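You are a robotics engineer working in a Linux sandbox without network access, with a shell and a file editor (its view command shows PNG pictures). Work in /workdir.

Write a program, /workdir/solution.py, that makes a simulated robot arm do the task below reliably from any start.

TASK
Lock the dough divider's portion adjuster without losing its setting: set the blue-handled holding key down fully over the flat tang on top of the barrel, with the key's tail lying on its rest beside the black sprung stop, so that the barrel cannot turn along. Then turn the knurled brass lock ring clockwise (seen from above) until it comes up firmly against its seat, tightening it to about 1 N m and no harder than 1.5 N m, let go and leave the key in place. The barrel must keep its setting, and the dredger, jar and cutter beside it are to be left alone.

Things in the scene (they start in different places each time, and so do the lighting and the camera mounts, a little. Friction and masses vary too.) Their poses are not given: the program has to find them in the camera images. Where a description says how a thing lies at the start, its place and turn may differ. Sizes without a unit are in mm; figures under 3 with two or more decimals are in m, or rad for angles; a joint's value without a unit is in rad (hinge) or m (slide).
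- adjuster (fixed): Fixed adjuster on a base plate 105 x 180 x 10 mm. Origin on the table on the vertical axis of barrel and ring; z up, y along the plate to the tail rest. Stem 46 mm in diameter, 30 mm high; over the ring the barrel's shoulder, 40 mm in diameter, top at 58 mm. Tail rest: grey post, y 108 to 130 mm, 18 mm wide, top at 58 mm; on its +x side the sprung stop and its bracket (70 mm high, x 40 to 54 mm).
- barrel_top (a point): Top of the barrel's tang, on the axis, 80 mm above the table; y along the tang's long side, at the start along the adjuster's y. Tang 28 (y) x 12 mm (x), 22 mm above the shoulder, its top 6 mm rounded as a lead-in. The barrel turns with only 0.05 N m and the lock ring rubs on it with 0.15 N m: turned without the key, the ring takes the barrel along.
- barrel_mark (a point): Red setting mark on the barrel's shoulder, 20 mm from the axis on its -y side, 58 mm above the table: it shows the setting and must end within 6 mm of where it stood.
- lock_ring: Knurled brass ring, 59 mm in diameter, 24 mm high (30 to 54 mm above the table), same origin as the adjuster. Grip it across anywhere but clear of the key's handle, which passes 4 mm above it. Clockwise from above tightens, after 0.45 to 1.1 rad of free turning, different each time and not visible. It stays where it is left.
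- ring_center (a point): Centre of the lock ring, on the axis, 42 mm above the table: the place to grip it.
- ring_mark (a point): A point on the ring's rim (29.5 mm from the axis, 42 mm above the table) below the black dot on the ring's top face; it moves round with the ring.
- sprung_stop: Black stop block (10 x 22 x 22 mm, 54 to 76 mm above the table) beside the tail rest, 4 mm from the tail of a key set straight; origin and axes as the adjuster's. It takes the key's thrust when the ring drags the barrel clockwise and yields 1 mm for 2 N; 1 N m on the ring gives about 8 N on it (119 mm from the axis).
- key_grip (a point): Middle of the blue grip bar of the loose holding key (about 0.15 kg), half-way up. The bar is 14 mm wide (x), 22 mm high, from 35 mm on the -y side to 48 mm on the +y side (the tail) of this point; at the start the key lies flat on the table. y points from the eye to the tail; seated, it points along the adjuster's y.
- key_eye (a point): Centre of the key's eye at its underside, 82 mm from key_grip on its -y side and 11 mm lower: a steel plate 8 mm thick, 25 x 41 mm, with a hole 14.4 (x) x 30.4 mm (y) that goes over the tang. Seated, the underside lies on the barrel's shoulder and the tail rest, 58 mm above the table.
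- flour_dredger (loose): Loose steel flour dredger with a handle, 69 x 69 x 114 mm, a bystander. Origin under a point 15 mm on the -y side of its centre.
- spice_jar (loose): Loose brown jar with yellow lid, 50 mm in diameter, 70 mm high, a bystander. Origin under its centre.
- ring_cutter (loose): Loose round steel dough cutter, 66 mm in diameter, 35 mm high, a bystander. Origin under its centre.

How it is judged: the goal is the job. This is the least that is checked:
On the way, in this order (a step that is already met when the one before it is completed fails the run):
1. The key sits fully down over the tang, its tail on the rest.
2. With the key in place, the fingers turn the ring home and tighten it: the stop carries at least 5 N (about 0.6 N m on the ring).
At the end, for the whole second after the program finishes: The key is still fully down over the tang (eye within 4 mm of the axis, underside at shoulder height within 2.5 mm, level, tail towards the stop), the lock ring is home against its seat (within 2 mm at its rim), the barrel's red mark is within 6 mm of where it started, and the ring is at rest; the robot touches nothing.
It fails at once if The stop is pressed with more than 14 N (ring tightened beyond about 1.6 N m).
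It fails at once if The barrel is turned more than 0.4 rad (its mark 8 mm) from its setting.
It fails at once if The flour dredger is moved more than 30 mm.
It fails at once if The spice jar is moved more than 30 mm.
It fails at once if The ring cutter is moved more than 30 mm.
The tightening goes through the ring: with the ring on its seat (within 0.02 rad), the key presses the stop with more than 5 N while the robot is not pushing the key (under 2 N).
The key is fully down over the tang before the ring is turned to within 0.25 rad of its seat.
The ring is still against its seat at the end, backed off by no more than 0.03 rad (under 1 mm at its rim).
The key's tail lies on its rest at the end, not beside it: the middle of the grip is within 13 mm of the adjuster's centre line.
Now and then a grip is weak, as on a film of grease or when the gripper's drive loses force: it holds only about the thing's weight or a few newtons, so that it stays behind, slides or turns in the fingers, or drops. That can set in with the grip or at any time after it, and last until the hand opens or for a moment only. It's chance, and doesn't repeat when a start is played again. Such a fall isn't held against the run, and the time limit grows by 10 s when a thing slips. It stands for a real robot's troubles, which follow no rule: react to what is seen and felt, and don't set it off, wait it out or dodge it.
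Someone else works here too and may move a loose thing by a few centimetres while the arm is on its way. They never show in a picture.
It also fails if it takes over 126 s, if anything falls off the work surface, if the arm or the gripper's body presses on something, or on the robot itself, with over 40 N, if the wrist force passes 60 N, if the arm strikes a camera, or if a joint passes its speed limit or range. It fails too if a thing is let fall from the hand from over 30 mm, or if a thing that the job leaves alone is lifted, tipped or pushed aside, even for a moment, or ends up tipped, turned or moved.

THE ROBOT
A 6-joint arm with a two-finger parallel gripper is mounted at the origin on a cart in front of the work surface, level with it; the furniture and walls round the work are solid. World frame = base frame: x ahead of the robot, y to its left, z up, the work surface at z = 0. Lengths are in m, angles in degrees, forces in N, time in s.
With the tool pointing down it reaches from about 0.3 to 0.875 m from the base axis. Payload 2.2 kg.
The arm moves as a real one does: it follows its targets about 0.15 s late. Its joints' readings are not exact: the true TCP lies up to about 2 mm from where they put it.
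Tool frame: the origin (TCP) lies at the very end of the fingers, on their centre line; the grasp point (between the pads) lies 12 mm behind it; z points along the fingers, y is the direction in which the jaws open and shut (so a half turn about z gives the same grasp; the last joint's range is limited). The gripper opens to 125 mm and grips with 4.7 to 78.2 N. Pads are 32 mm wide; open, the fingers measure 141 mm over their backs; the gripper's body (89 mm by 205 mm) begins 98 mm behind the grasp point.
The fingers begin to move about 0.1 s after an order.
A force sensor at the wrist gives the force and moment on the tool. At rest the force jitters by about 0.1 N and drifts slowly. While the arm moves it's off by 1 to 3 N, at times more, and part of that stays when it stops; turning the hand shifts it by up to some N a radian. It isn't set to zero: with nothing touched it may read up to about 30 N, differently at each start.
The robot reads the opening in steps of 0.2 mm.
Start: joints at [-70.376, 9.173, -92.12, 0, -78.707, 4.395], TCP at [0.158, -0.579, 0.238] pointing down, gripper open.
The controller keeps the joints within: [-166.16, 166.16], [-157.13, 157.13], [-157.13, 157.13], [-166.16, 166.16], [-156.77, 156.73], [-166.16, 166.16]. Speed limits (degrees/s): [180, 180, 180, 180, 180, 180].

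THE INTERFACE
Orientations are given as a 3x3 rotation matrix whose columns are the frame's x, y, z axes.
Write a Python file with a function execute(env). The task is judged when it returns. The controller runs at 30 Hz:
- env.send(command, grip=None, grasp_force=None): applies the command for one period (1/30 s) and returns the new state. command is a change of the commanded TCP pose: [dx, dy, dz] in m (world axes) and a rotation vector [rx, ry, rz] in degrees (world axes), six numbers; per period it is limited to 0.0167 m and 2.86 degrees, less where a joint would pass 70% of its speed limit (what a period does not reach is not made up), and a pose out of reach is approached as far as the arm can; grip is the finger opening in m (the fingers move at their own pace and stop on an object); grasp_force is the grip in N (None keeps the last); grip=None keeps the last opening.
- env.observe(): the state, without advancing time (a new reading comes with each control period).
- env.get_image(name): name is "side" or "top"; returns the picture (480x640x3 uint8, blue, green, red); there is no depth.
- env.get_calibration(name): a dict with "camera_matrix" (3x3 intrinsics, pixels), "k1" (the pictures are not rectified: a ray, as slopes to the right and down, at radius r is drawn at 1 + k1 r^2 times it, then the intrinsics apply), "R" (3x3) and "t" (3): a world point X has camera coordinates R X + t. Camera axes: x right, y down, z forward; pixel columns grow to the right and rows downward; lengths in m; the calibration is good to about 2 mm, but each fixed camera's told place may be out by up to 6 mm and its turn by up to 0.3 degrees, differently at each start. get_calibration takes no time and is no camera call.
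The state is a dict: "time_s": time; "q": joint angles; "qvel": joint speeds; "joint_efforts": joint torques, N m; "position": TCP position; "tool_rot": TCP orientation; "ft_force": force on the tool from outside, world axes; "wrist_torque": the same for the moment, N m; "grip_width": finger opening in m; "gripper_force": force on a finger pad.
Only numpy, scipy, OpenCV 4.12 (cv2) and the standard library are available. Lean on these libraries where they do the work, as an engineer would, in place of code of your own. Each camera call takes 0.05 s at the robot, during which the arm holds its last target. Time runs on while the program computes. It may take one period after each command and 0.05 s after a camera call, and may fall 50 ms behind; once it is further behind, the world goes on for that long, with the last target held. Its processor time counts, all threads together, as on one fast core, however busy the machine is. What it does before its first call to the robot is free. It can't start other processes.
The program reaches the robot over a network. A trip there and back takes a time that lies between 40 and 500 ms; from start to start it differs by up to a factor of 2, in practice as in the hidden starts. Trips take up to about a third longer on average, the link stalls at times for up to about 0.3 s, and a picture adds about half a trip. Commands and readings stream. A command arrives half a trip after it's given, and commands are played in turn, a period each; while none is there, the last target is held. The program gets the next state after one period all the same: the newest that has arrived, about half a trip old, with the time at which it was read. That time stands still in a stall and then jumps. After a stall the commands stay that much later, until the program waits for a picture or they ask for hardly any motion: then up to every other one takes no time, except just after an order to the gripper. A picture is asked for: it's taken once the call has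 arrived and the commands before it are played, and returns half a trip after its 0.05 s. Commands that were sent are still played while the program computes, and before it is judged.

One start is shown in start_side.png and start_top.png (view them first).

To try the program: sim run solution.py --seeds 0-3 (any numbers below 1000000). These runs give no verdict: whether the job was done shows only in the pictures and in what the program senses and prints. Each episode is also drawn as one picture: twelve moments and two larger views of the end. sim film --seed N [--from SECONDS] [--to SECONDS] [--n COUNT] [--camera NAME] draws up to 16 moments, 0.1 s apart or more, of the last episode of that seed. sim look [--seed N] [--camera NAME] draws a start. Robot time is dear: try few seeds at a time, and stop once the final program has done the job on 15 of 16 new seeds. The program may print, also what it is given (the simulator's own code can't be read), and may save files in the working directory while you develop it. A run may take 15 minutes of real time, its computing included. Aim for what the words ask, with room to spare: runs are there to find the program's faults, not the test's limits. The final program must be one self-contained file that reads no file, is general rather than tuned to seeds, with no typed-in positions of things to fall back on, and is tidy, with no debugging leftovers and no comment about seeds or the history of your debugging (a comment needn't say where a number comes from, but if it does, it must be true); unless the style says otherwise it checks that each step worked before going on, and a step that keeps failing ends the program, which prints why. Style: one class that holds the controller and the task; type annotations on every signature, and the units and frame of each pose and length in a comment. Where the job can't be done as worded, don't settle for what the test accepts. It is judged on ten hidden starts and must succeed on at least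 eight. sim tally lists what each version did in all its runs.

View /workdir/start_side.png

View /workdir/start_top.png

```bash
cd /workdir; ls -la; sim --help; sim run --help; sim film --help; sim look --help; nproc; python3 -V
```

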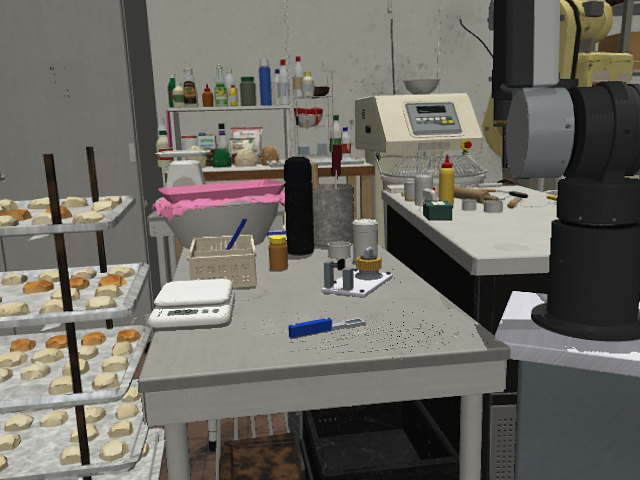

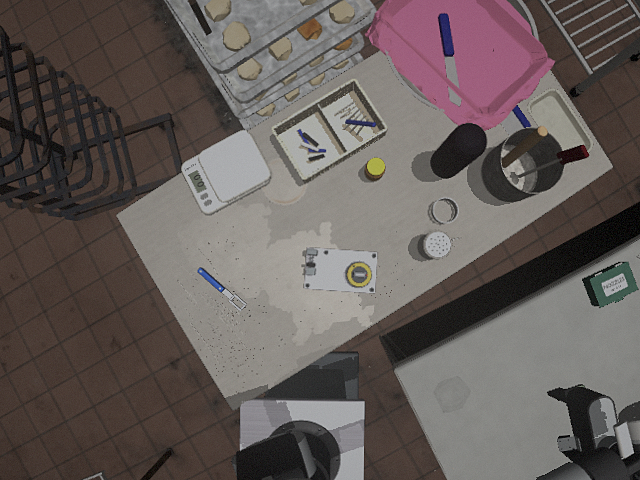

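```text
total 976
drwxr-xr-x  3 agent agent   4096 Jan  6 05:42 .
drwxr-xr-x 23 root  root    4096 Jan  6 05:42 ..
drwxr-xr-x  2 agent agent   4096 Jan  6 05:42 pics
-rw-r--r--  1 agent agent 440930 Jan  1  1970 start_side.png
-rw-r--r--  1 agent agent 541502 Jan  1  1970 start_top.png
usage: sim [-h] {run,look,film,tally} ...

positional arguments:
  {run,look,film,tally}

options:
  -h, --help            show this help message and exit
usage: sim run [-h] [--seeds SEEDS] [--film] program

positional arguments:
  program

options:
  -h, --help     show this help message and exit
  --seeds SEEDS
  --film
usage: sim film [-h] [--seed SEED] [--from START] [--to STOP] [--n N]
                [--camera CAMERA]

options:
  -h, --help       show this help message and exit
  --seed SEED
  --from START
  --to STOP
  --n N
  --camera CAMERA
usage: sim look [-h] [--seed SEED] [--camera CAMERA]

options:
  -h, --help       show this help message and exit
  --seed SEED
  --camera CAMERA
4
Python 3.13.15
```

```bash
cd /workdir; mkdir -p dev data; cat > dev/grab.py <<'E'
import numpy as np, cv2, pickle, os, time
def execute(env):
    d={}
    for n in ("top","side"):
        d[n]=env.get_image(n); d[n+"_cal"]=env.get_calibration(n)
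    d["top2"]=env.get_image("top")
    d["state"]=env.observe()
    k=len([f for f in os.listdir("/workdir/data") if f.startswith("s_")])
    pickle.dump(d,open(f"/workdir/data/s_{k}.pkl","wb"))
    if k<2: print(d["top_cal"],d["side_cal"],d["state"])
E
sim look --seed 1; sim look --seed 2 --camera top; ls pics; sim run dev/grab.py --seeds 0-1; ls data pics; sim tally
```

```text
picture: /workdir/pics/look_1.png
picture: /workdir/pics/look_2.png
look_1.png
look_2.png
seed 0: ran (2.96 s)
  peaks (forces smoothed over 0.04 s; joint_speed as a share of its limit): {'wrist_N': 0.13, 'joint_speed': 0.0}
  printed:
    {'camera_matrix': array([[548.69669754,   0.        , 317.83472929],
           [  0.        , 548.69669754, 234.85886121],
           [  0.        ,   0.        ,   1.        ]]), 'k1': -0.17057883811529115, 'R': array([[ 0.0026863 , -0.99999523,  0.00152376],
           [-0.99798557, -0.00277747, -0.06338047],
           [ 0.0633844 , -0.00135043, -0.99798827]]), 't': array([-0.0406382 ,  0.56832153,  1.35536871])} {'camera_matrix': array([[585.21842718,   0.        , 315.2967838 ],
           [  0.        , 585.21842718, 250.24765867],
           [  0.        ,   0.        ,   1.        ]]), 'k1': 0.066653107444162, 'R': array([[-0.91964863, -0.3924584 , -0.01492656],
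           [-0.06753961,  0.1954769 , -0.97837988],
           [ 0.3868912 , -0.89875758, -0.20627655]]), 't': array([0.47695706, 0.12244383, 1.08022859])} {'time_s': 1.4917, 'q': array([-70.37556623,   9.17479082, -92.70957659,   0.13619599,
           -78.71423792,   4.39281921]), 'qvel': array([ 0.10649066, -0.093749  , -0.08488991, -0.04999844, -0.05709958,
           -0.10357918]), 'joint_efforts': array([ 4.32247585e-03, -4.44386815e+01,  3.01867819e+01, -1.83128367e+00,
           -9.61773060e-02,  2.22831589e-02]), 'position': array([ 0.15674352, -0.57367809,  0.2328625 ]), 'tool_rot': array([[ 0.26225402, -0.96499798, -0.00131292],
           [-0.96494071, -0.26225291,  0.01062297],
           [-0.01059546, -0.00151903, -0.99994271]]), 'ft_force': array([  3.68217961,   7.16911618, -12.35099838]), 'wrist_torque': array([ 0.24887218, -0.00121025,  0.07440471]), 'gripper_force': 0.0, 'grip_width': 0.12509499999999998}
seed 1: ran (2.26 s)
  peaks (forces smoothed over 0.04 s; joint_speed as a share of its limit): {'wrist_N': 0.13, 'joint_speed': 0.0}
  printed:
    {'camera_matrix': array([[548.69669754,   0.        , 317.83472929],
           [  0.        , 548.69669754, 234.85886121],
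           [  0.        ,   0.        ,   1.        ]]), 'k1': -0.17057883811529115, 'R': array([[-0.01930737, -0.99979687,  0.00578336],
           [-0.99905998,  0.01906795, -0.03893035],
           [ 0.03881216, -0.00652956, -0.99922519]]), 't': array([-0.04662579,  0.53550326,  1.36418073])} {'camera_matrix': array([[585.21842718,   0.        , 315.2967838 ],
           [  0.        , 585.21842718, 250.24765867],
           [  0.        ,   0.        ,   1.        ]]), 'k1': 0.066653107444162, 'R': array([[-0.92655151, -0.37608647, -0.00782744],
           [-0.0788221 ,  0.21445367, -0.97354851],
           [ 0.36781704, -0.90142586, -0.2283463 ]]), 't': array([0.47445634, 0.12246336, 1.09485677])} {'time_s': 0.875, 'q': array([-70.37670814,   9.17500213, -92.71069896,   0.13588621,
           -78.71659521,   4.39486626]), 'qvel': array([-0.02861263, -0.00379684,  0.0277312 , -0.00966647,  0.01316971,
           -0.08060292]), 'joint_efforts': array([-2.21936409e-02, -4.44298725e+01,  3.01411325e+01, -1.79476168e+00,
           -9.47287235e-02, -1.13597561e-03]), 'position': array([ 0.15672126, -0.57365703,  0.23285045]), 'tool_rot': array([[ 0.2622012 , -0.9650123 , -0.00133932],
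           [-0.96495436, -0.26220028,  0.0106819 ],
           [-0.01065933, -0.00150843, -0.99994205]]), 'ft_force': array([ 0.87508334, -6.99924122, -3.16470633]), 'wrist_torque': array([0.01203058, 0.00403154, 0.01856882]), 'gripper_force': 0.0, 'grip_width': 0.12509499999999998}
2 run
data:
s_0.pkl
s_1.pkl

pics:
look_1.png
look_2.png
version 1, dev/grab.py: 2 runs, on seeds 0-1; peak wrist force 0 N, highest fall 0 mm, largest shift of a thing to be left alone 0 mm
The program as it stands hasn't run.
```

View /workdir/pics/look_1.png

View /workdir/pics/look_2.png

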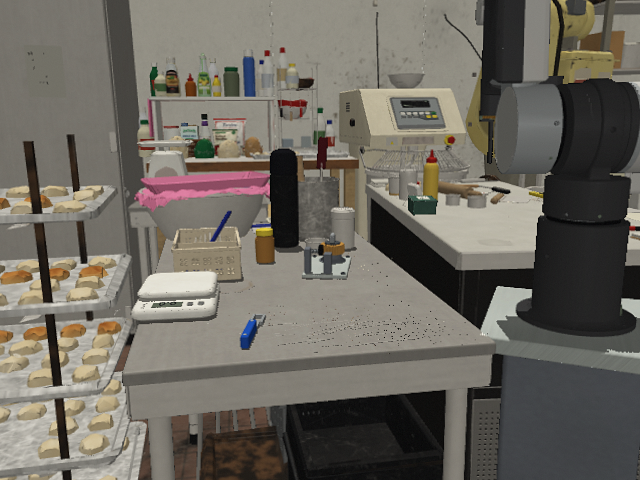

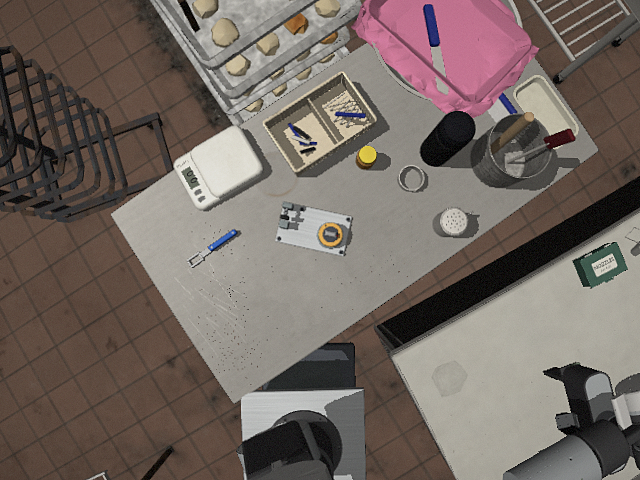

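```bash
cd /workdir; sim run dev/grab.py --seeds 2-9 | grep seed; cat > dev/zoom.py <<'E'
import numpy as np, cv2, pickle,sys
def proj(c,X):
    p=np.atleast_2d(X)@c['R'].T+c['t']; s=p[:,:2]/p[:,2:]; s=s*(1+c['k1']*(s**2).sum(1,keepdims=True)); K=c['camera_matrix']; return s*K[0,0]+K[:2,2]
T=[];S=[]
for k in range(10):
    d=pickle.load(open(f'data/s_{k}.pkl','rb'))
    T.append(cv2.resize(d['top'][130:370,150:500],None,fx=1.5,fy=1.5,interpolation=cv2.INTER_CUBIC))
    if k==0:
        print(-d['top_cal']['R'].T@d['top_cal']['t'],-d['side_cal']['R'].T@d['side_cal']['t'], np.abs(d['top'].astype(int)-d['top2']).mean())
T+= [T[0]*0]*2
cv2.imwrite('pics/m.png',np.vstack([np.hstack(T[i:i+3]) for i in range(0,12,3)]))
d=pickle.load(open(f'data/s_0.pkl','rb'))
a=cv2.resize(d['top'][220:340,180:400],None,fx=7,fy=7,interpolation=cv2.INTER_NEAREST)
b=cv2.resize(d['side'][225:355,220:440],None,fx=7,fy=7,interpolation=cv2.INTER_NEAREST)
cv2.imwrite('pics/z.png',np.vstack([a,b]))
E
python3 dev/zoom.py
```

View /workdir/pics/m.png

View /workdir/pics/z.png

```text
seed 2: ran (2.78 s)
seed 3: ran (2.83 s)
seed 4: ran (2.71 s)
seed 5: ran (2.73 s)
seed 6: ran (2.64 s)
seed 7: ran (2.51 s)
seed 8: ran (2.71 s)
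seed 9: ran (2.96 s)
[ 0.48115285 -0.04791977  1.38424074] [0.04655408 1.1391061  0.37294429] 2.640183376736111
```

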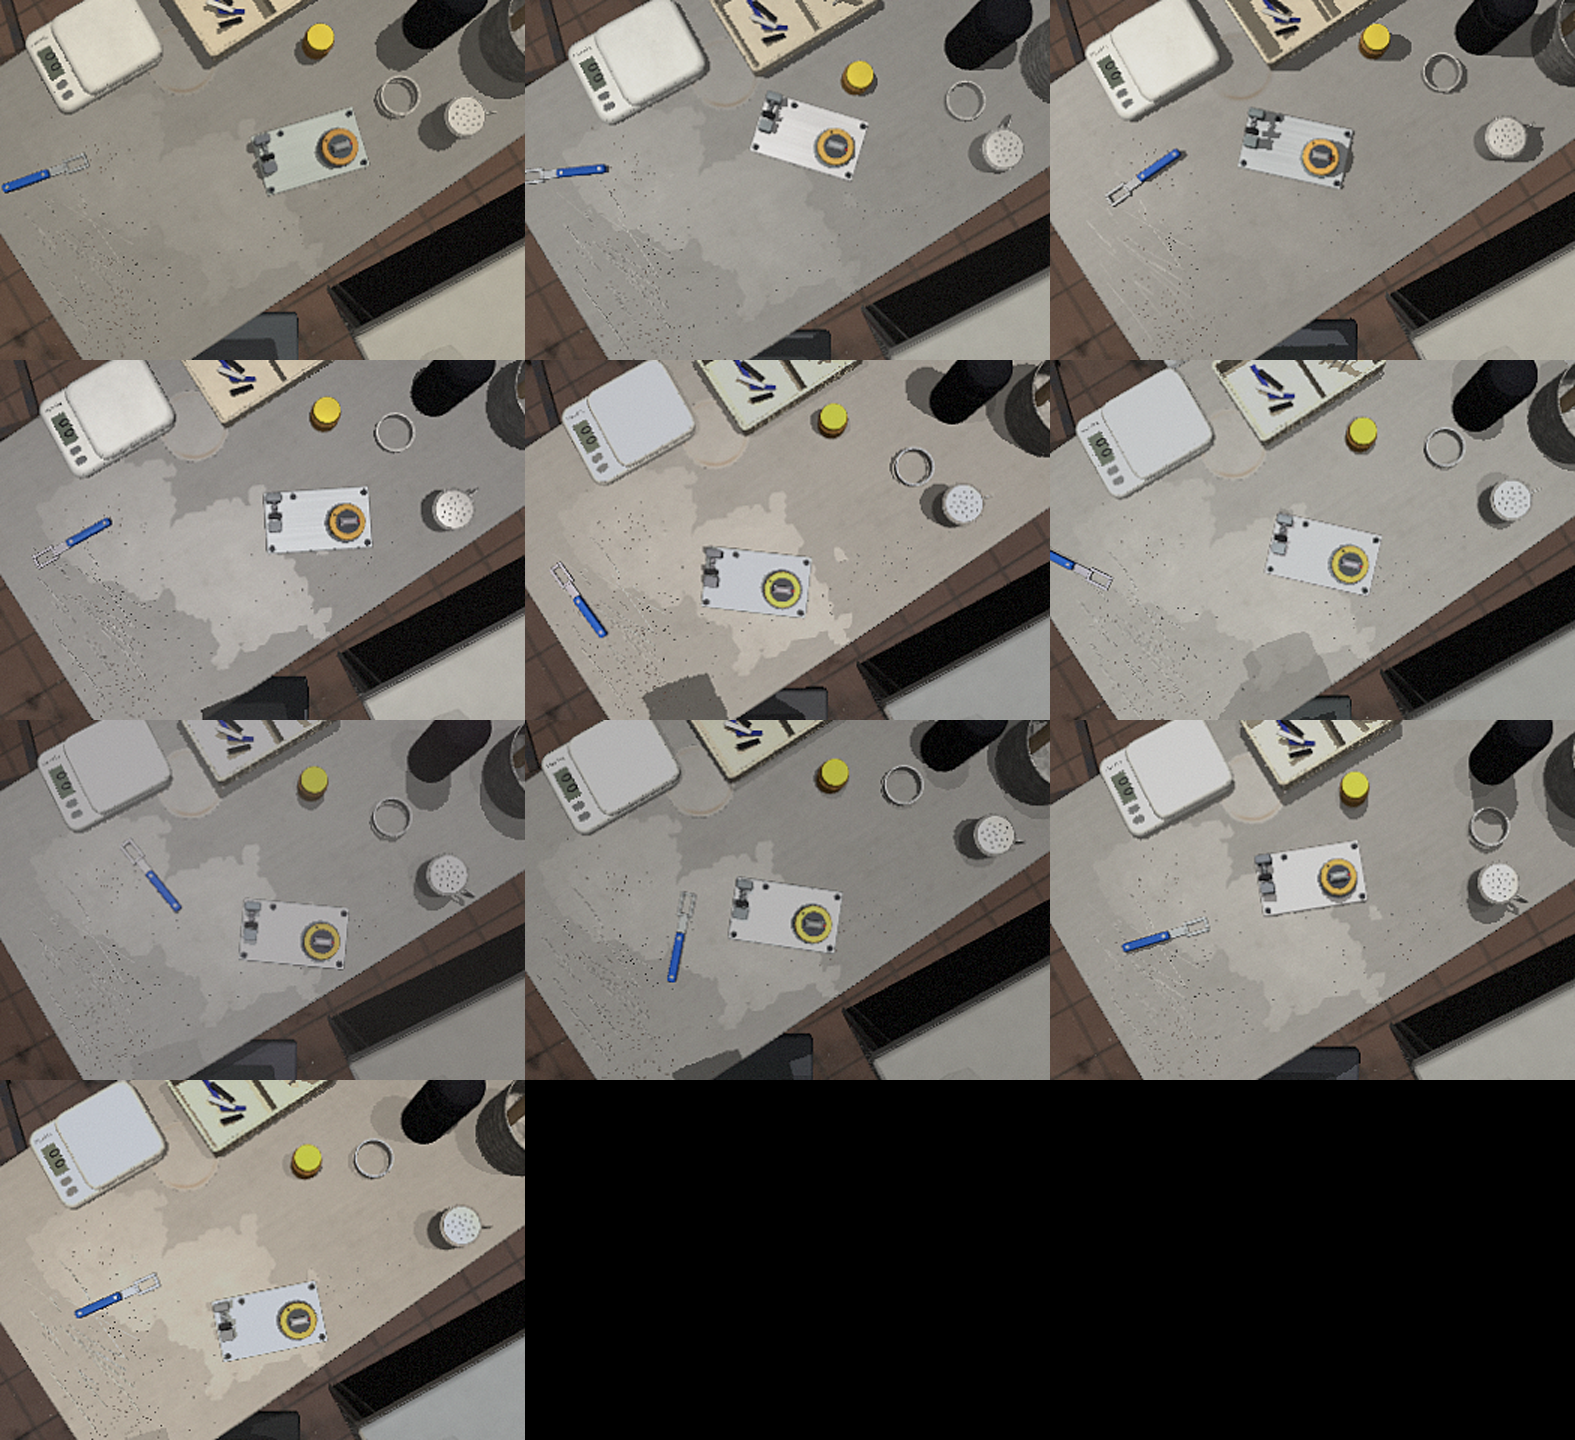

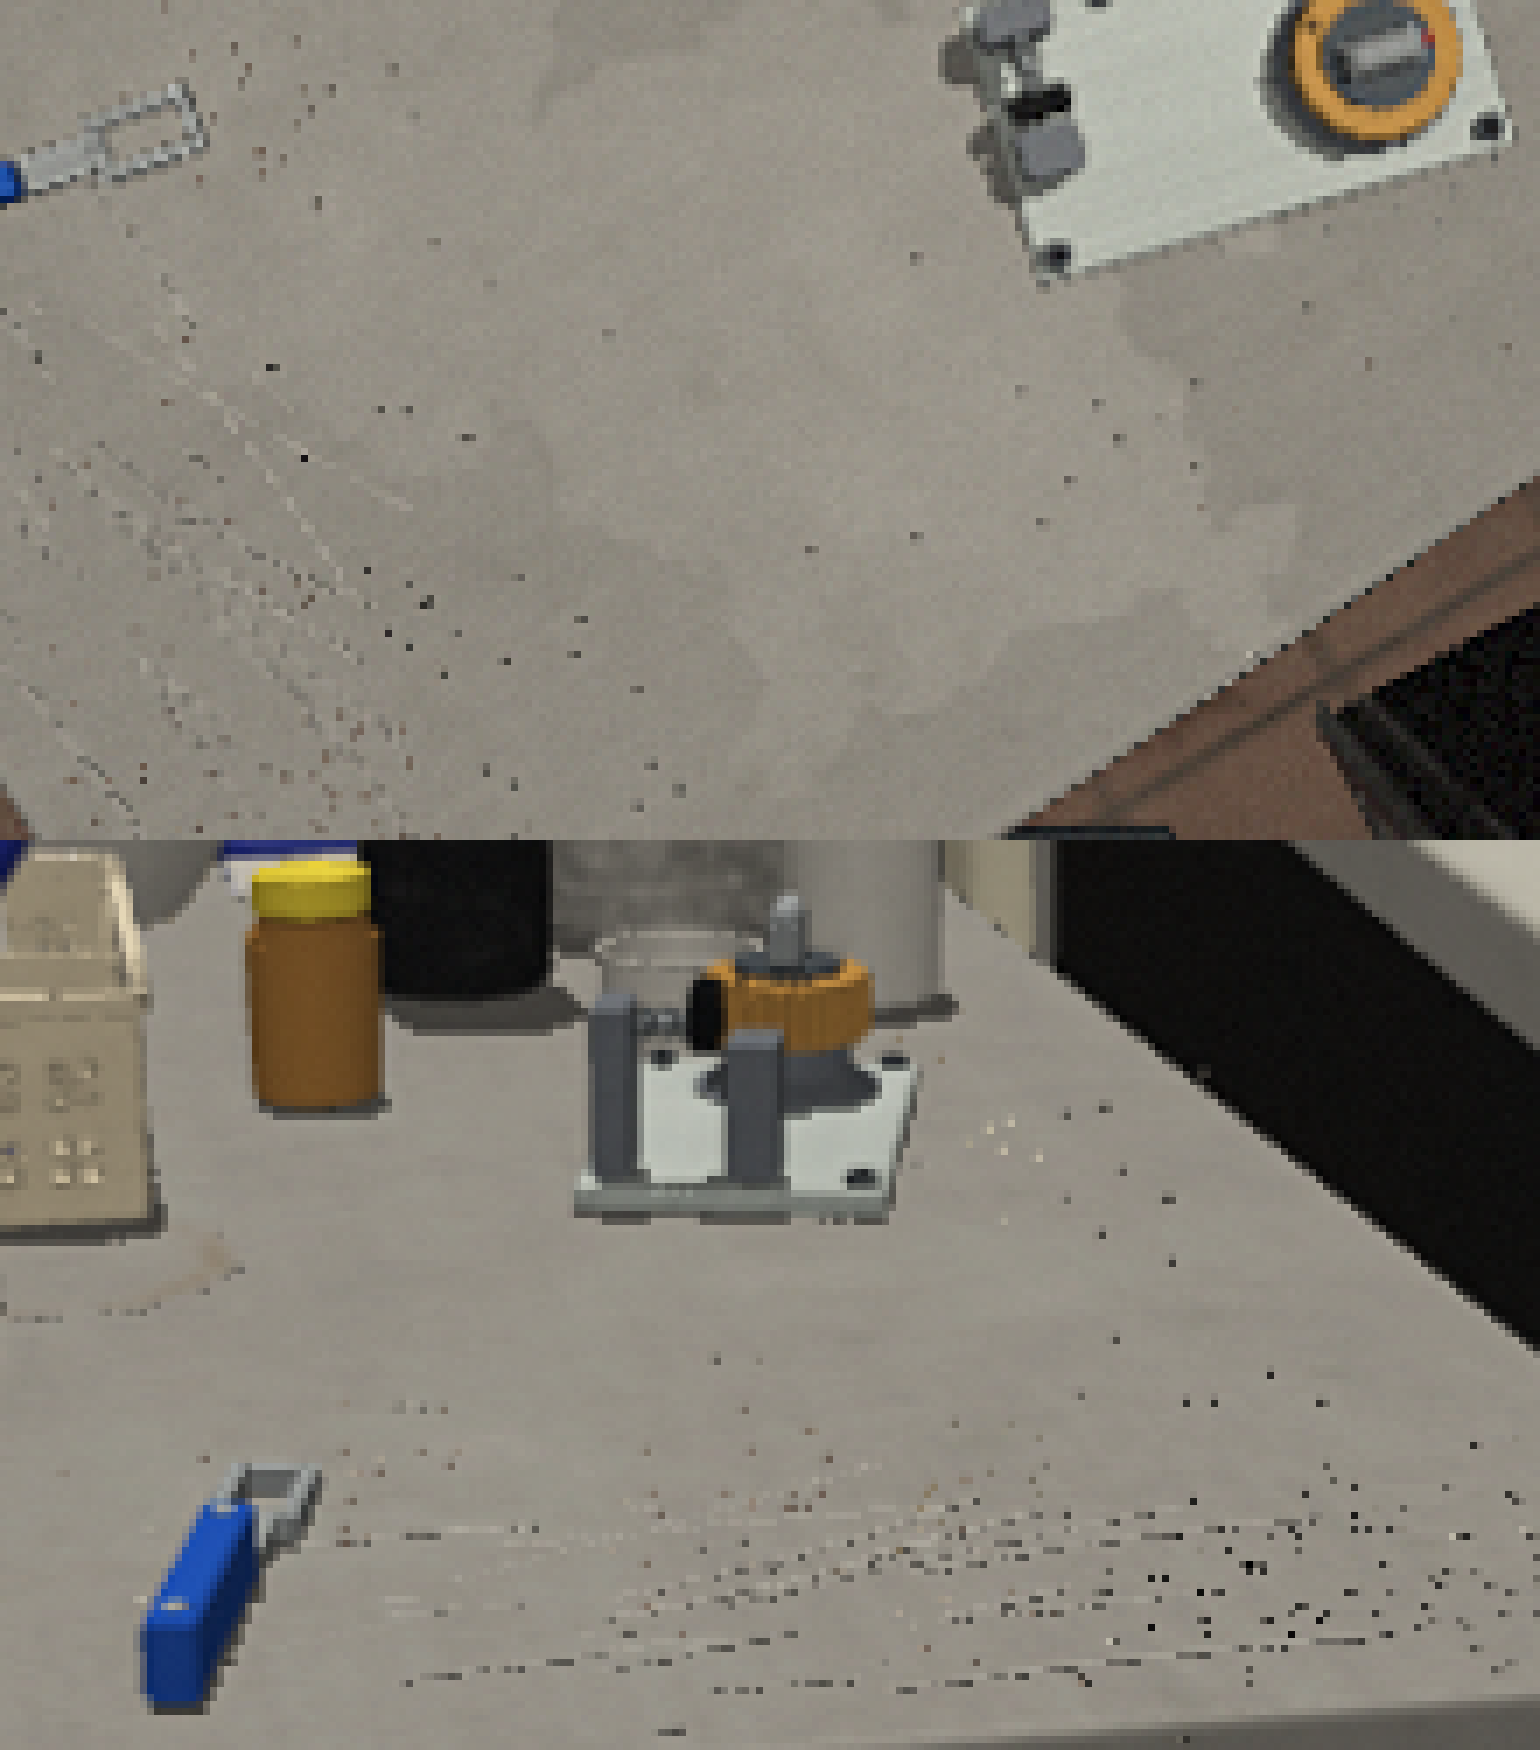

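```bash
cd /workdir; cat > dev/rect.py <<'E'
import numpy as np, cv2, pickle,sys
from scipy import ndimage, optimize
def proj(c,X):
    p=X@c['R'].T+c['t']; s=p[...,:2]/p[...,2:]; s=s*(1+c['k1']*(s**2).sum(-1,keepdims=True)); K=c['camera_matrix']; return s*K[0,0]+K[:2,2]
def rect(img,c,o,yaw,xr,yr,z,st):
    X,Y=np.meshgrid(np.arange(*xr,st),np.arange(yr[1],yr[0],-st))
    cs,sn=np.cos(yaw),np.sin(yaw)
    P=np.stack([o[0]+cs*X-sn*Y,o[1]+sn*X+cs*Y,X*0+z],-1); uv=proj(c,P).astype(np.float32)
    return cv2.remap(img,uv[...,0],uv[...,1],cv2.INTER_CUBIC),P
A=[];K=[];acc=[]
for k in range(10):
    d=pickle.load(open(f'data/s_{k}.pkl','rb')); img=(d['top'].astype(np.float32)+d['top2'])/2;c=d['top_cal']
    r,P=rect(img,c,(0,0),0,(.25,.85),(-.45,.5),.054,.001)
    y=np.clip((np.minimum(r[...,1],r[...,2])-r[...,0])/(r.sum(-1)/3+10),0,.5)
    g=np.hypot(*np.mgrid[-38:39,-38:39]); ker=((g>21)&(g<29))/((g>21)&(g<29)).sum()-(g<17)/(g<17).sum()-.5*((g>33)&(g<38))/((g>33)&(g<38)).sum()
    s=cv2.filter2D(y,-1,ker); i=np.unravel_index(s.argmax(),s.shape); o=P[i]
    gray=img.mean(-1)
    best=[]
    for yaw in np.radians(np.arange(-40,40,.5)):
        cs,sn=np.cos(yaw),np.sin(yaw)
        pts=np.array([[.016,yy,.076] for yy in (.112,.119,.126)]); W=pts@np.array([[cs,sn,0],[-sn,cs,0],[0,0,1]])+[o[0],o[1],0]
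        uv=proj(c,W); best.append((ndimage.map_coordinates(gray,uv.T[::-1],order=1).mean(),yaw))
    yaw=min(best)[1]; print(k,o,s.max(),np.degrees(yaw))
    a,_=rect(img,c,o,yaw,(-.07,.08),(-.06,.15),.01,.0005);A.append(a)
    acc.append(rect(img,c,o,yaw,(-.035,.035),(-.035,.035),.075,.0002)[0])
cv2.imwrite('pics/m.png',np.vstack([np.hstack(A[:5]),np.hstack(A[5:])]))
cv2.imwrite('pics/z.png',np.vstack([np.hstack(acc[:5]),np.hstack(acc[5:])]))
cv2.imwrite('pics/z2.png',cv2.resize(np.mean(A,0),None,fx=2.5,fy=2.5))
E
python3 dev/rect.py
```

View /workdir/pics/m.png

View /workdir/pics/z.png

```text
0 [ 0.548 -0.199  0.054] 0.45660985 16.5
1 [ 0.585 -0.134  0.054] 0.48118353 -17.5
2 [ 0.551 -0.082  0.054] 0.48454925 -13.0
3 [ 0.537 -0.209  0.054] 0.47918126 4.0
4 [ 0.437 -0.06   0.054] 0.49632138 -6.5
5 [ 0.493 -0.135  0.054] 0.49477166 -14.999999999999998
6 [ 0.443 -0.179  0.054] 0.4642342 -4.5
7 [ 0.467 -0.132  0.054] 0.4960707 -10.0
8 [ 0.559 -0.096  0.054] 0.4889792 10.5
9 [ 0.421 -0.134  0.054] 0.49412712 12.000000000000002
[ WARN:0@1.668] global loadsave.cpp:1063 imwrite_ Unsupported depth image for selected encoder is fallbacked to CV_8U.
```

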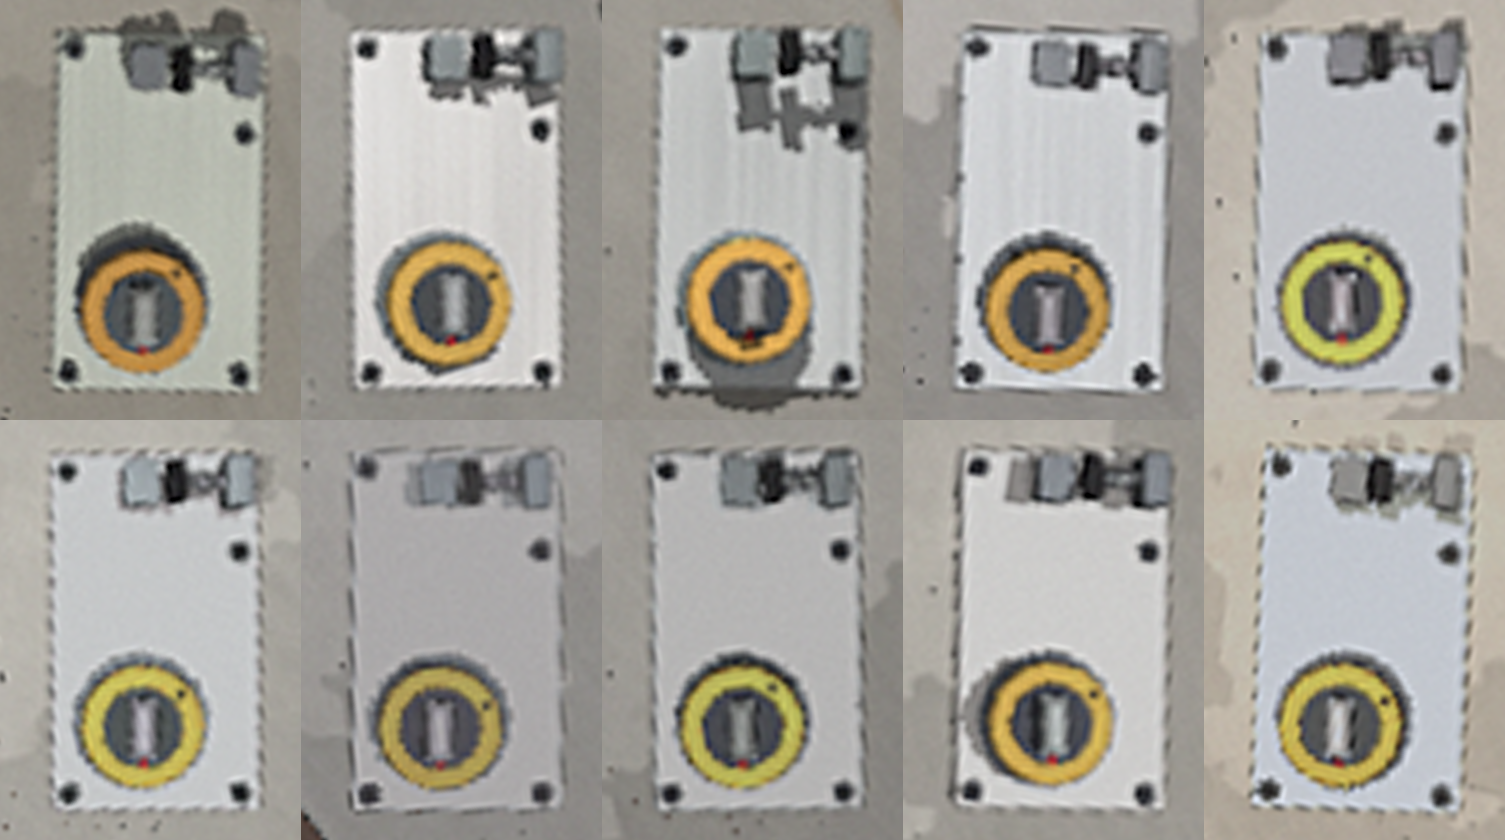

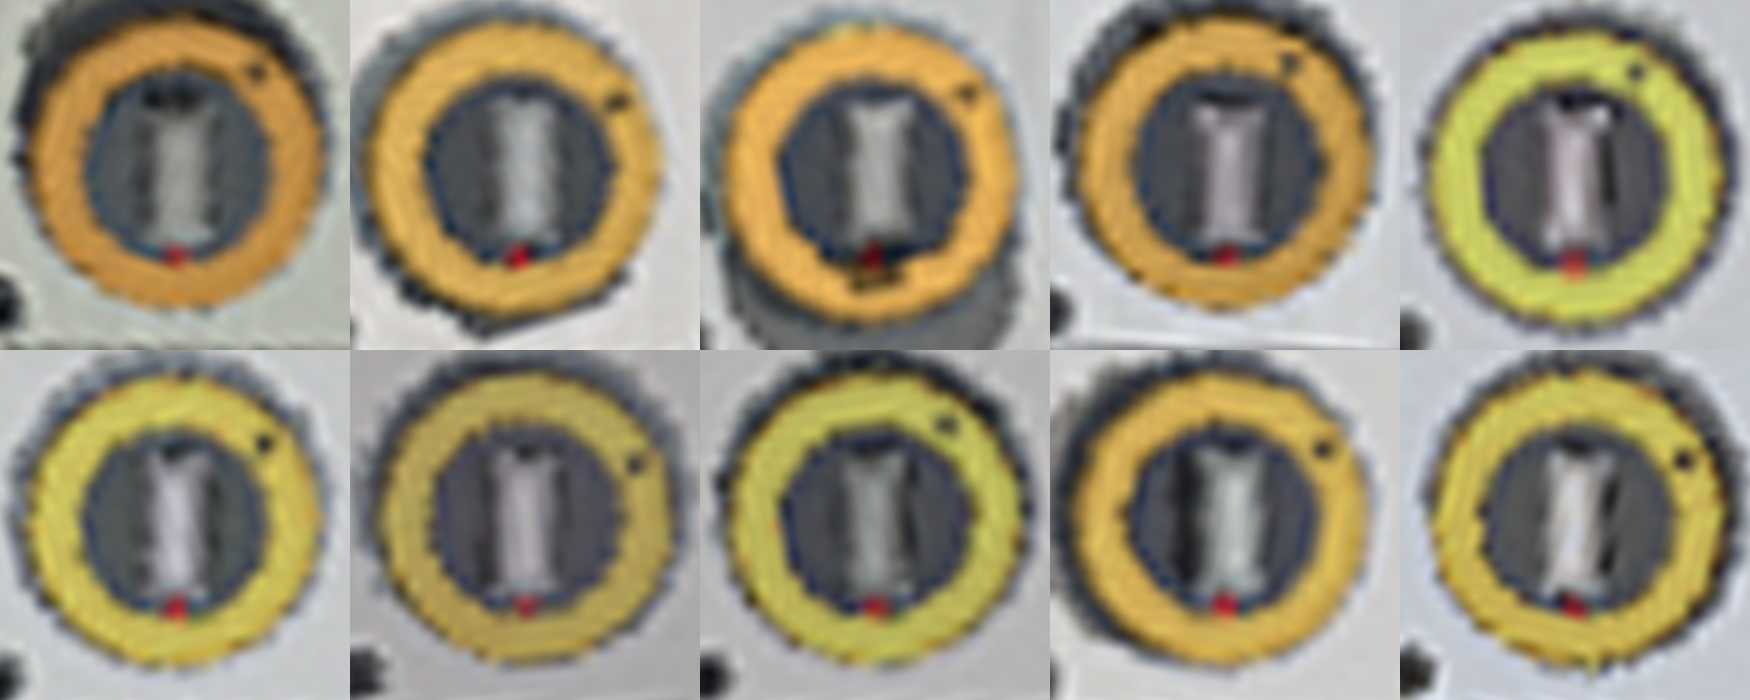

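```bash
cd /workdir; cat > dev/col.py <<'E'
exec(open('dev/rect.py').read().split('A=[]')[0])
K=[]
for k in range(10):
    d=pickle.load(open(f'data/s_{k}.pkl','rb')); img=d['top'].astype(np.float32);c=d['top_cal']
    r,P=rect(img,c,(0,0),0,(.1,.9),(-.7,.7),.018,.001)
    b=(r[...,0]-r[...,2])/(r[...,0]+15)
    n,l,st,ce=cv2.connectedComponentsWithStats((b>.4).astype(np.uint8))
    for i in range(1,n):
        if st[i,4]>300:
            pts=P[l==i][:,:2]; (cx,cy),(w,h),a=cv2.minAreaRect((pts*1000).astype(np.float32)); col=np.median(r[l==i],0)
            print(k,st[i,4],np.round([cx,cy,w,h,a]),col.round())
            if col[1]/col[0]>.33 and max(w,h)>70:
                u=np.linalg.svd(pts-pts.mean(0),full_matrices=False)[2][0]; yaw=np.arctan2(u[1],u[0])-np.pi/2
                K.append(rect(img,c,(cx/1000,cy/1000),yaw,(-.03,.03),(-.13,.13),.012,.00033)[0])
cv2.imwrite('pics/m.png',np.hstack(K))
E
python3 dev/col.py
```

View /workdir/pics/m.png

```text
0 1139 [503. 325.  15.  85.  18.] [165.  83.  35.]
0 731 [ 853. -138.   78.   11.   84.] [85. 28. 20.]
0 993 [ 875. -559.   60.   19.   33.] [104.  43.  36.]
1 1085 [546. 291.  15.  85.   6.] [163.  82.  40.]
1 798 [ 862. -147.   79.   12.   84.] [101.  36.  27.]
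1 905 [ 880. -570.   56.   20.   33.] [107.  46.  39.]
2 1121 [547. 194.  16.  84.  33.] [181.  97.  55.]
2 767 [ 864. -144.   77.   12.   85.] [109.  37.  28.]
2 781 [ 882. -570.   51.   18.   33.] [112.  47.  41.]
3 1079 [526. 227.  15.  84.  28.] [156.  82.  46.]
3 748 [ 859. -151.   78.   11.   84.] [86. 28. 21.]
3 929 [ 880. -575.   57.   19.   34.] [102.  41.  36.]
4 1126 [396. 267.  83.  15.  36.] [183.  90.  43.]
4 745 [ 857. -147.   77.   11.   85.] [83. 26. 20.]
4 992 [ 877. -567.   61.   19.   33.] [107.  41.  34.]
5 1108 [523. 362.  84.  15.  62.] [187.  93.  41.]
5 790 [ 850. -145.   78.   12.   85.] [99. 33. 24.]
5 1088 [ 870. -565.   62.   19.   34.] [110.  42.  35.]
6 943 [521.  89.  82.  13.  41.] [164.  89.  60.]
6 553 [ 860. -147.   76.   10.   86.] [93. 46. 42.]
6 811 [ 881. -572.   53.   19.   34.] [93. 38. 37.]
7 1052 [415.  94.  14.  83.  78.] [164.  78.  38.]
7 769 [ 861. -146.   80.   11.   85.] [79. 23. 18.]
7 876 [ 882. -569.   55.   19.   34.] [94. 36. 30.]
8 1056 [449. 230.  14.  83.  17.] [172.  89.  46.]
8 748 [ 867. -144.   78.   12.   85.] [96. 31. 23.]
8 756 [ 884. -568.   48.   20.   33.] [107.  42.  35.]
9 1033 [455. 200.  14.  83.  22.] [171.  88.  45.]
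9 768 [ 859. -149.   79.   11.   86.] [90. 30. 23.]
9 945 [ 879. -570.   59.   19.   34.] [109.  42.  35.]
[ WARN:0@1.488] global loadsave.cpp:1063 imwrite_ Unsupported depth image for selected encoder is fallbacked to CV_8U.
```

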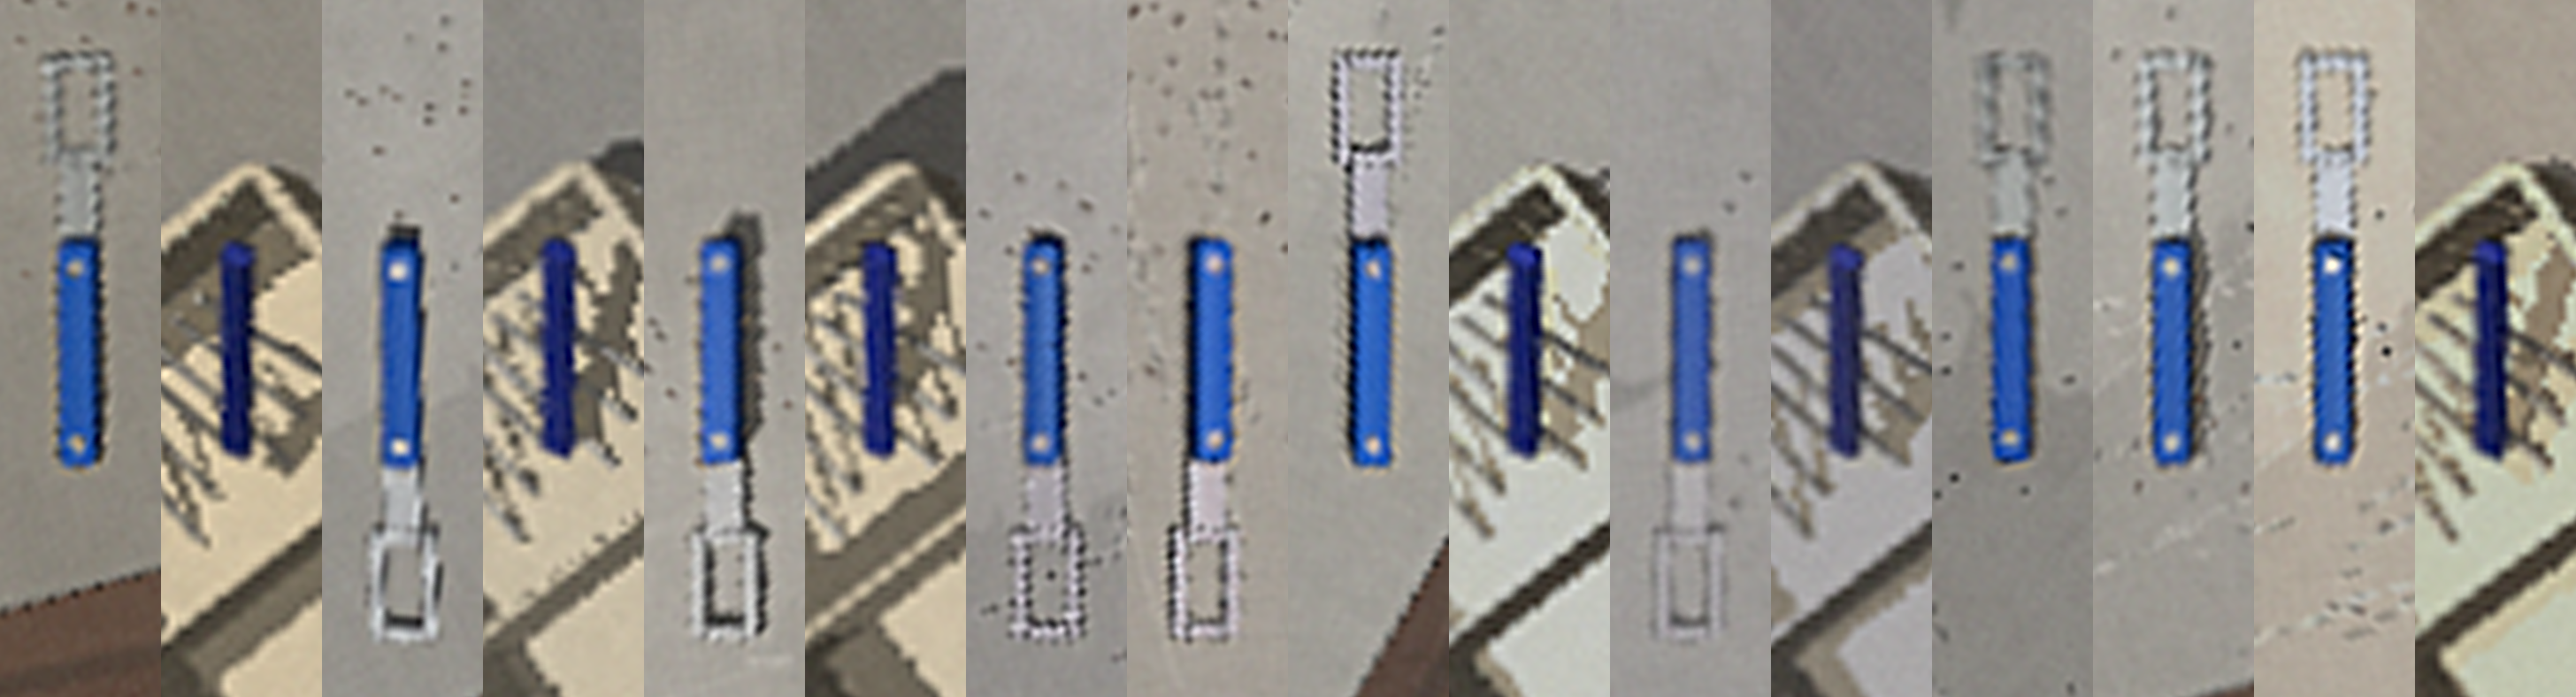

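```bash
cd /workdir; cat > dev/base.py <<'E'
from __future__ import annotations
from typing import Any, Callable
import cv2
import numpy as np
from scipy import ndimage, optimize
from scipy.spatial.transform import Rotation
Array=np.ndarray
DT=1/30
SCREWS = np.array([[-.036,-.036,.012],[.051,-.036,.012],[-.036,.126,.012],[.051,.084,.012]])
STOP = np.array([[.016,y,.076] for y in (.112,.119,.126)])
BAR = np.array([[x,y,z] for x in (-.007,.007) for y in (-.035,.048) for z in (-.011,.011)])
def rot_z(a): return Rotation.from_euler('z',a).as_matrix()
def project(cal,X):
    p=X@cal['R'].T+cal['t']; s=p[...,:2]/p[...,2:]; s=s*(1+cal['k1']*(s**2).sum(-1,keepdims=True)); K=cal['camera_matrix']; return s*np.diag(K)[:2]+K[:2,2]
def sample(img,cal,X):
    uv=project(cal,X).astype(np.float32).reshape(-1 if X.ndim==2 else X.shape[0],1 if X.ndim==2 else X.shape[1],2)
    out=cv2.remap(img,uv,None,cv2.INTER_LINEAR)
    return out[:,0] if X.ndim==2 else out
def grid(z,st=.002):
    x,y=np.meshgrid(np.arange(.15,.88,st),np.arange(-.6,.6,st),indexing='ij'); return np.stack([x,y,x*0+z],-1)
def find_adjuster(img,cal):
    P=grid(.054); b,g,r=cv2.split(sample(img,cal,P))
    yel=np.clip((np.minimum(g,r)-b)/((b+g+r)/3+10),0,.5)
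    rad=np.hypot(*np.mgrid[-19:20,-19:20])*.002
    ker=sum(w*((rad>=a)&(rad<c))/((rad>=a)&(rad<c)).sum() for a,c,w in ((.021,.029,1),(0,.017,-1),(.033,.038,-.5)))
    s=cv2.filter2D(yel,-1,ker); o=P[np.unravel_index(s.argmax(),s.shape)]
    gray=np.log(img.mean(-1)+10); dark=cv2.GaussianBlur(gray,(0,0),2.5)-cv2.GaussianBlur(gray,(0,0),1.0)
    def sc(v,pts):
        uv=project(cal,pts@rot_z(v[2]).T+[v[0],v[1],0]); return ndimage.map_coordinates(dark,uv.T[::-1],order=1)
    pts=np.vstack([SCREWS,STOP[1:2]])
    yaw=max(np.radians(np.arange(-180,180,1.)),key=lambda a:np.clip(sc((o[0],o[1],a),pts),-.1,.2).sum())
    dark=ndimage.spline_filter(dark)
    def f(v):
        uv=project(cal,SCREWS@rot_z(v[2]*10).T+[v[0],v[1],0]); return -ndimage.map_coordinates(dark,uv.T[::-1],prefilter=False).sum()
    v0=np.array([o[0],o[1],yaw/10])
    r=optimize.minimize(f,v0,method='Nelder-Mead',options=dict(initial_simplex=v0+np.vstack([np.zeros(3),np.eye(3)*.001]),xatol=2e-5))
    return np.array([r.x[0],r.x[1],0]),r.x[2]*10,(s.max(),r.fun,o)
def blue(img):
    b,g,r=cv2.split(img); 
    return np.clip((b-r)/70,0,1)
def silhouette(cal,pts,px,grow=0):
    hull=cv2.convexHull(project(cal,pts).astype(np.float32),returnPoints=False)[:,0]
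    v=project(cal,pts)[hull]; e=np.roll(v,-1,0)-v; n=np.stack([-e[:,1],e[:,0]],1)/np.linalg.norm(e,axis=1,keepdims=True)
    d=(px@n.T-(v*n).sum(1)).min(1)
    return .5+.5*np.tanh((d+grow)/.7)
def find_key(img,cal):
    P=grid(.018); b,g,r=cv2.split(sample(img,cal,P))
    n,l=cv2.connectedComponents(((b-r>.3*b+10)&(g-r>.2*(b-r))).astype(np.uint8))
    best=None
    for i in range(1,n):
        pts=P[l==i]
        if len(pts)<150: continue
        c=pts.mean(0); u=np.linalg.svd(pts-c,full_matrices=False)[2]; ext=np.ptp((pts-c)@u.T,axis=0)
        if abs(ext[0]-.083)<.012 and ext[1]<.03: best=(c,np.arctan2(u[0,1],u[0,0])-np.pi/2)
    c,yaw=best
    gray=img.mean(-1); rough=cv2.magnitude(cv2.Scharr(gray,-1,1,0),cv2.Scharr(gray,-1,0,1))/32
    line=np.array([[x,y,.006] for x in(-.012,-.007,.007,.012) for y in np.arange(-.108,-.068,.002)]+[[x,y,.006] for x in(-.007,.007) for y in np.arange(-.066,-.048,.002)])
    sc=[np.median(sample(rough,cal,line@rot_z(a).T+[c[0],c[1],0])) for a in (yaw,yaw+np.pi)]
    yaw+=np.pi*np.argmax(sc)
    o=np.array([c[0],c[1],.011])-rot_z(yaw)@[0,.0065,0]
    uv=project(cal,BAR@rot_z(yaw).T+o); lo=np.floor(uv.min(0)-4).astype(int); hi=np.ceil(uv.max(0)+5).astype(int)
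    px=np.mgrid[lo[0]:hi[0],lo[1]:hi[1]].reshape(2,-1).T; obs=blue(img)[px[:,1],px[:,0]]
    r=optimize.least_squares(lambda v:silhouette(cal,BAR@rot_z(v[2]).T+[v[0],v[1],.011],px,v[3])-obs,[o[0],o[1],yaw,0],x_scale=[.001,.001,.02,.3])
    return np.array([r.x[0],r.x[1],.011]),r.x[2],(sc,r.x[3],r.cost)
if __name__=="__main__":
    import pickle,time
    np.set_printoptions(precision=4,suppress=True)
    for k in range(10):
        d=pickle.load(open(f'data/s_{k}.pkl','rb'))
        for n in('top','top2'):
            t=time.time();img=d[n].astype(np.float32)
            a=find_adjuster(img,d['top_cal']); b=find_key(img,d['top_cal'])
            print(k,a[0],round(np.degrees(a[1]),2),np.array(a[2][:2]),(a[2][2]-a[0])[:2],'|',b[0],round(np.degrees(b[1]),2),np.array(b[2][0]),np.array(b[2][1:]),round(time.time()-t,2))
E
python3 dev/base.py
```

```text
0 [ 0.5481 -0.1995  0.    ] 15.47 [ 0.4414 -2.7331] [-0.0001  0.0015] | [0.505  0.3201 0.011 ] 18.12 [ 1.3689 15.311 ] [-0.3501  6.4139] 0.12
0 [ 0.548  -0.1995  0.    ] 15.45 [ 0.4404 -2.7282] [-0.      0.0015] | [0.505  0.3201 0.011 ] 18.15 [ 1.6312 15.4711] [-0.3449  6.3728] 0.09
1 [ 0.5847 -0.1338  0.    ] -16.79 [ 0.4709 -3.0572] [-0.0007 -0.0002] | [0.5454 0.2992 0.011 ] 185.84 [ 1.9793 26.002 ] [-0.2188  6.1698] 0.09
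1 [ 0.5847 -0.1338  0.    ] -16.77 [ 0.4727 -3.0223] [-0.0007 -0.0002] | [0.5454 0.2993 0.011 ] 185.83 [ 2.2129 25.8448] [-0.2215  6.0518] 0.1
2 [ 0.5512 -0.0818  0.    ] -14.04 [ 0.4736 -3.0099] [ 0.0008 -0.0002] | [0.5444 0.2008 0.011 ] -147.1 [31.6367  1.2132] [-0.4257  4.5971] 0.1
2 [ 0.5513 -0.0817  0.    ] -14.02 [ 0.4737 -2.9759] [ 0.0007 -0.0003] | [0.5444 0.2008 0.011 ] -147.06 [31.3782  1.1633] [-0.4291  4.6112] 0.1
3 [ 0.537  -0.2092  0.    ] 3.05 [ 0.4666 -2.5644] [0.001  0.0012] | [0.5236 0.2342 0.011 ] -151.76 [23.1829  1.4811] [-0.4228  5.5089] 0.1
3 [ 0.537  -0.2092  0.    ] 3.05 [ 0.4675 -2.5365] [0.001  0.0012] | [0.5237 0.2341 0.011 ] -151.87 [22.571   1.6594] [-0.4287  5.5035] 0.1
4 [ 0.4358 -0.0601  0.    ] -7.54 [ 0.4914 -2.3976] [0.0002 0.0001] | [0.4006 0.2729 0.011 ] 125.81 [ 5.1444 25.1683] [-0.7071  6.1306] 0.11
4 [ 0.4358 -0.0601  0.    ] -7.56 [ 0.491  -2.4246] [0.0002 0.0001] | [0.4006 0.2729 0.011 ] 125.79 [ 5.3052 26.2192] [-0.7042  6.1862] 0.09
5 [ 0.4923 -0.1355  0.    ] -14.59 [ 0.4841 -2.8741] [-0.0003 -0.0005] | [0.5199 0.3581 0.011 ] -27.9 [21.6234  1.5276] [-0.509   6.3298] 0.1
5 [ 0.4922 -0.1355  0.    ] -14.62 [ 0.4841 -2.9011] [-0.0002 -0.0005] | [0.5197 0.3578 0.011 ] -27.8 [21.2131  1.4774] [-0.5059  6.3704] 0.1
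6 [ 0.4422 -0.1792  0.    ] -4.16 [ 0.4404 -2.054 ] [-0.0002 -0.0008] | [0.5266 0.0937 0.011 ] 130.8 [ 1.4155 11.4227] [-0.3632  4.1768] 0.1
6 [ 0.4422 -0.1793  0.    ] -4.17 [ 0.4403 -2.0564] [-0.0002 -0.0007] | [0.5266 0.0937 0.011 ] 130.79 [ 1.4353 11.2568] [-0.3648  4.2467] 0.1
7 [ 0.4663 -0.1323  0.    ] -9.11 [ 0.4903 -2.8339] [-0.0003  0.0003] | [0.4211 0.0933 0.011 ] 78.06 [ 1.09   12.9622] [-0.3931  5.9373] 0.1
7 [ 0.4663 -0.1323  0.    ] -9.13 [ 0.4905 -2.8068] [-0.0003  0.0003] | [0.4211 0.0933 0.011 ] 78.06 [ 1.2571 12.6007] [-0.3963  5.901 ] 0.1
8 [ 0.5593 -0.0958  0.    ] 9.48 [ 0.4807 -2.7464] [ 0.0007 -0.0002] | [0.4508 0.2249 0.011 ] 17.25 [ 1.5045 21.0835] [-0.3386  6.4943] 0.1
8 [ 0.5593 -0.0958  0.    ] 9.47 [ 0.4808 -2.7567] [ 0.0007 -0.0002] | [0.4508 0.2249 0.011 ] 17.23 [ 1.5532 21.252 ] [-0.3384  6.5129] 0.09
9 [ 0.4202 -0.1342  0.    ] 9.95 [ 0.4897 -2.5402] [-0.0002  0.0002] | [0.4574 0.1953 0.011 ] 22.25 [ 2.7492 17.8694] [-0.4157  7.4562] 0.11
9 [ 0.4202 -0.1342  0.    ] 9.94 [ 0.4905 -2.5466] [-0.0002  0.0002] | [0.4574 0.1953 0.011 ] 22.23 [ 2.879  17.1315] [-0.415   7.4615] 0.09
```

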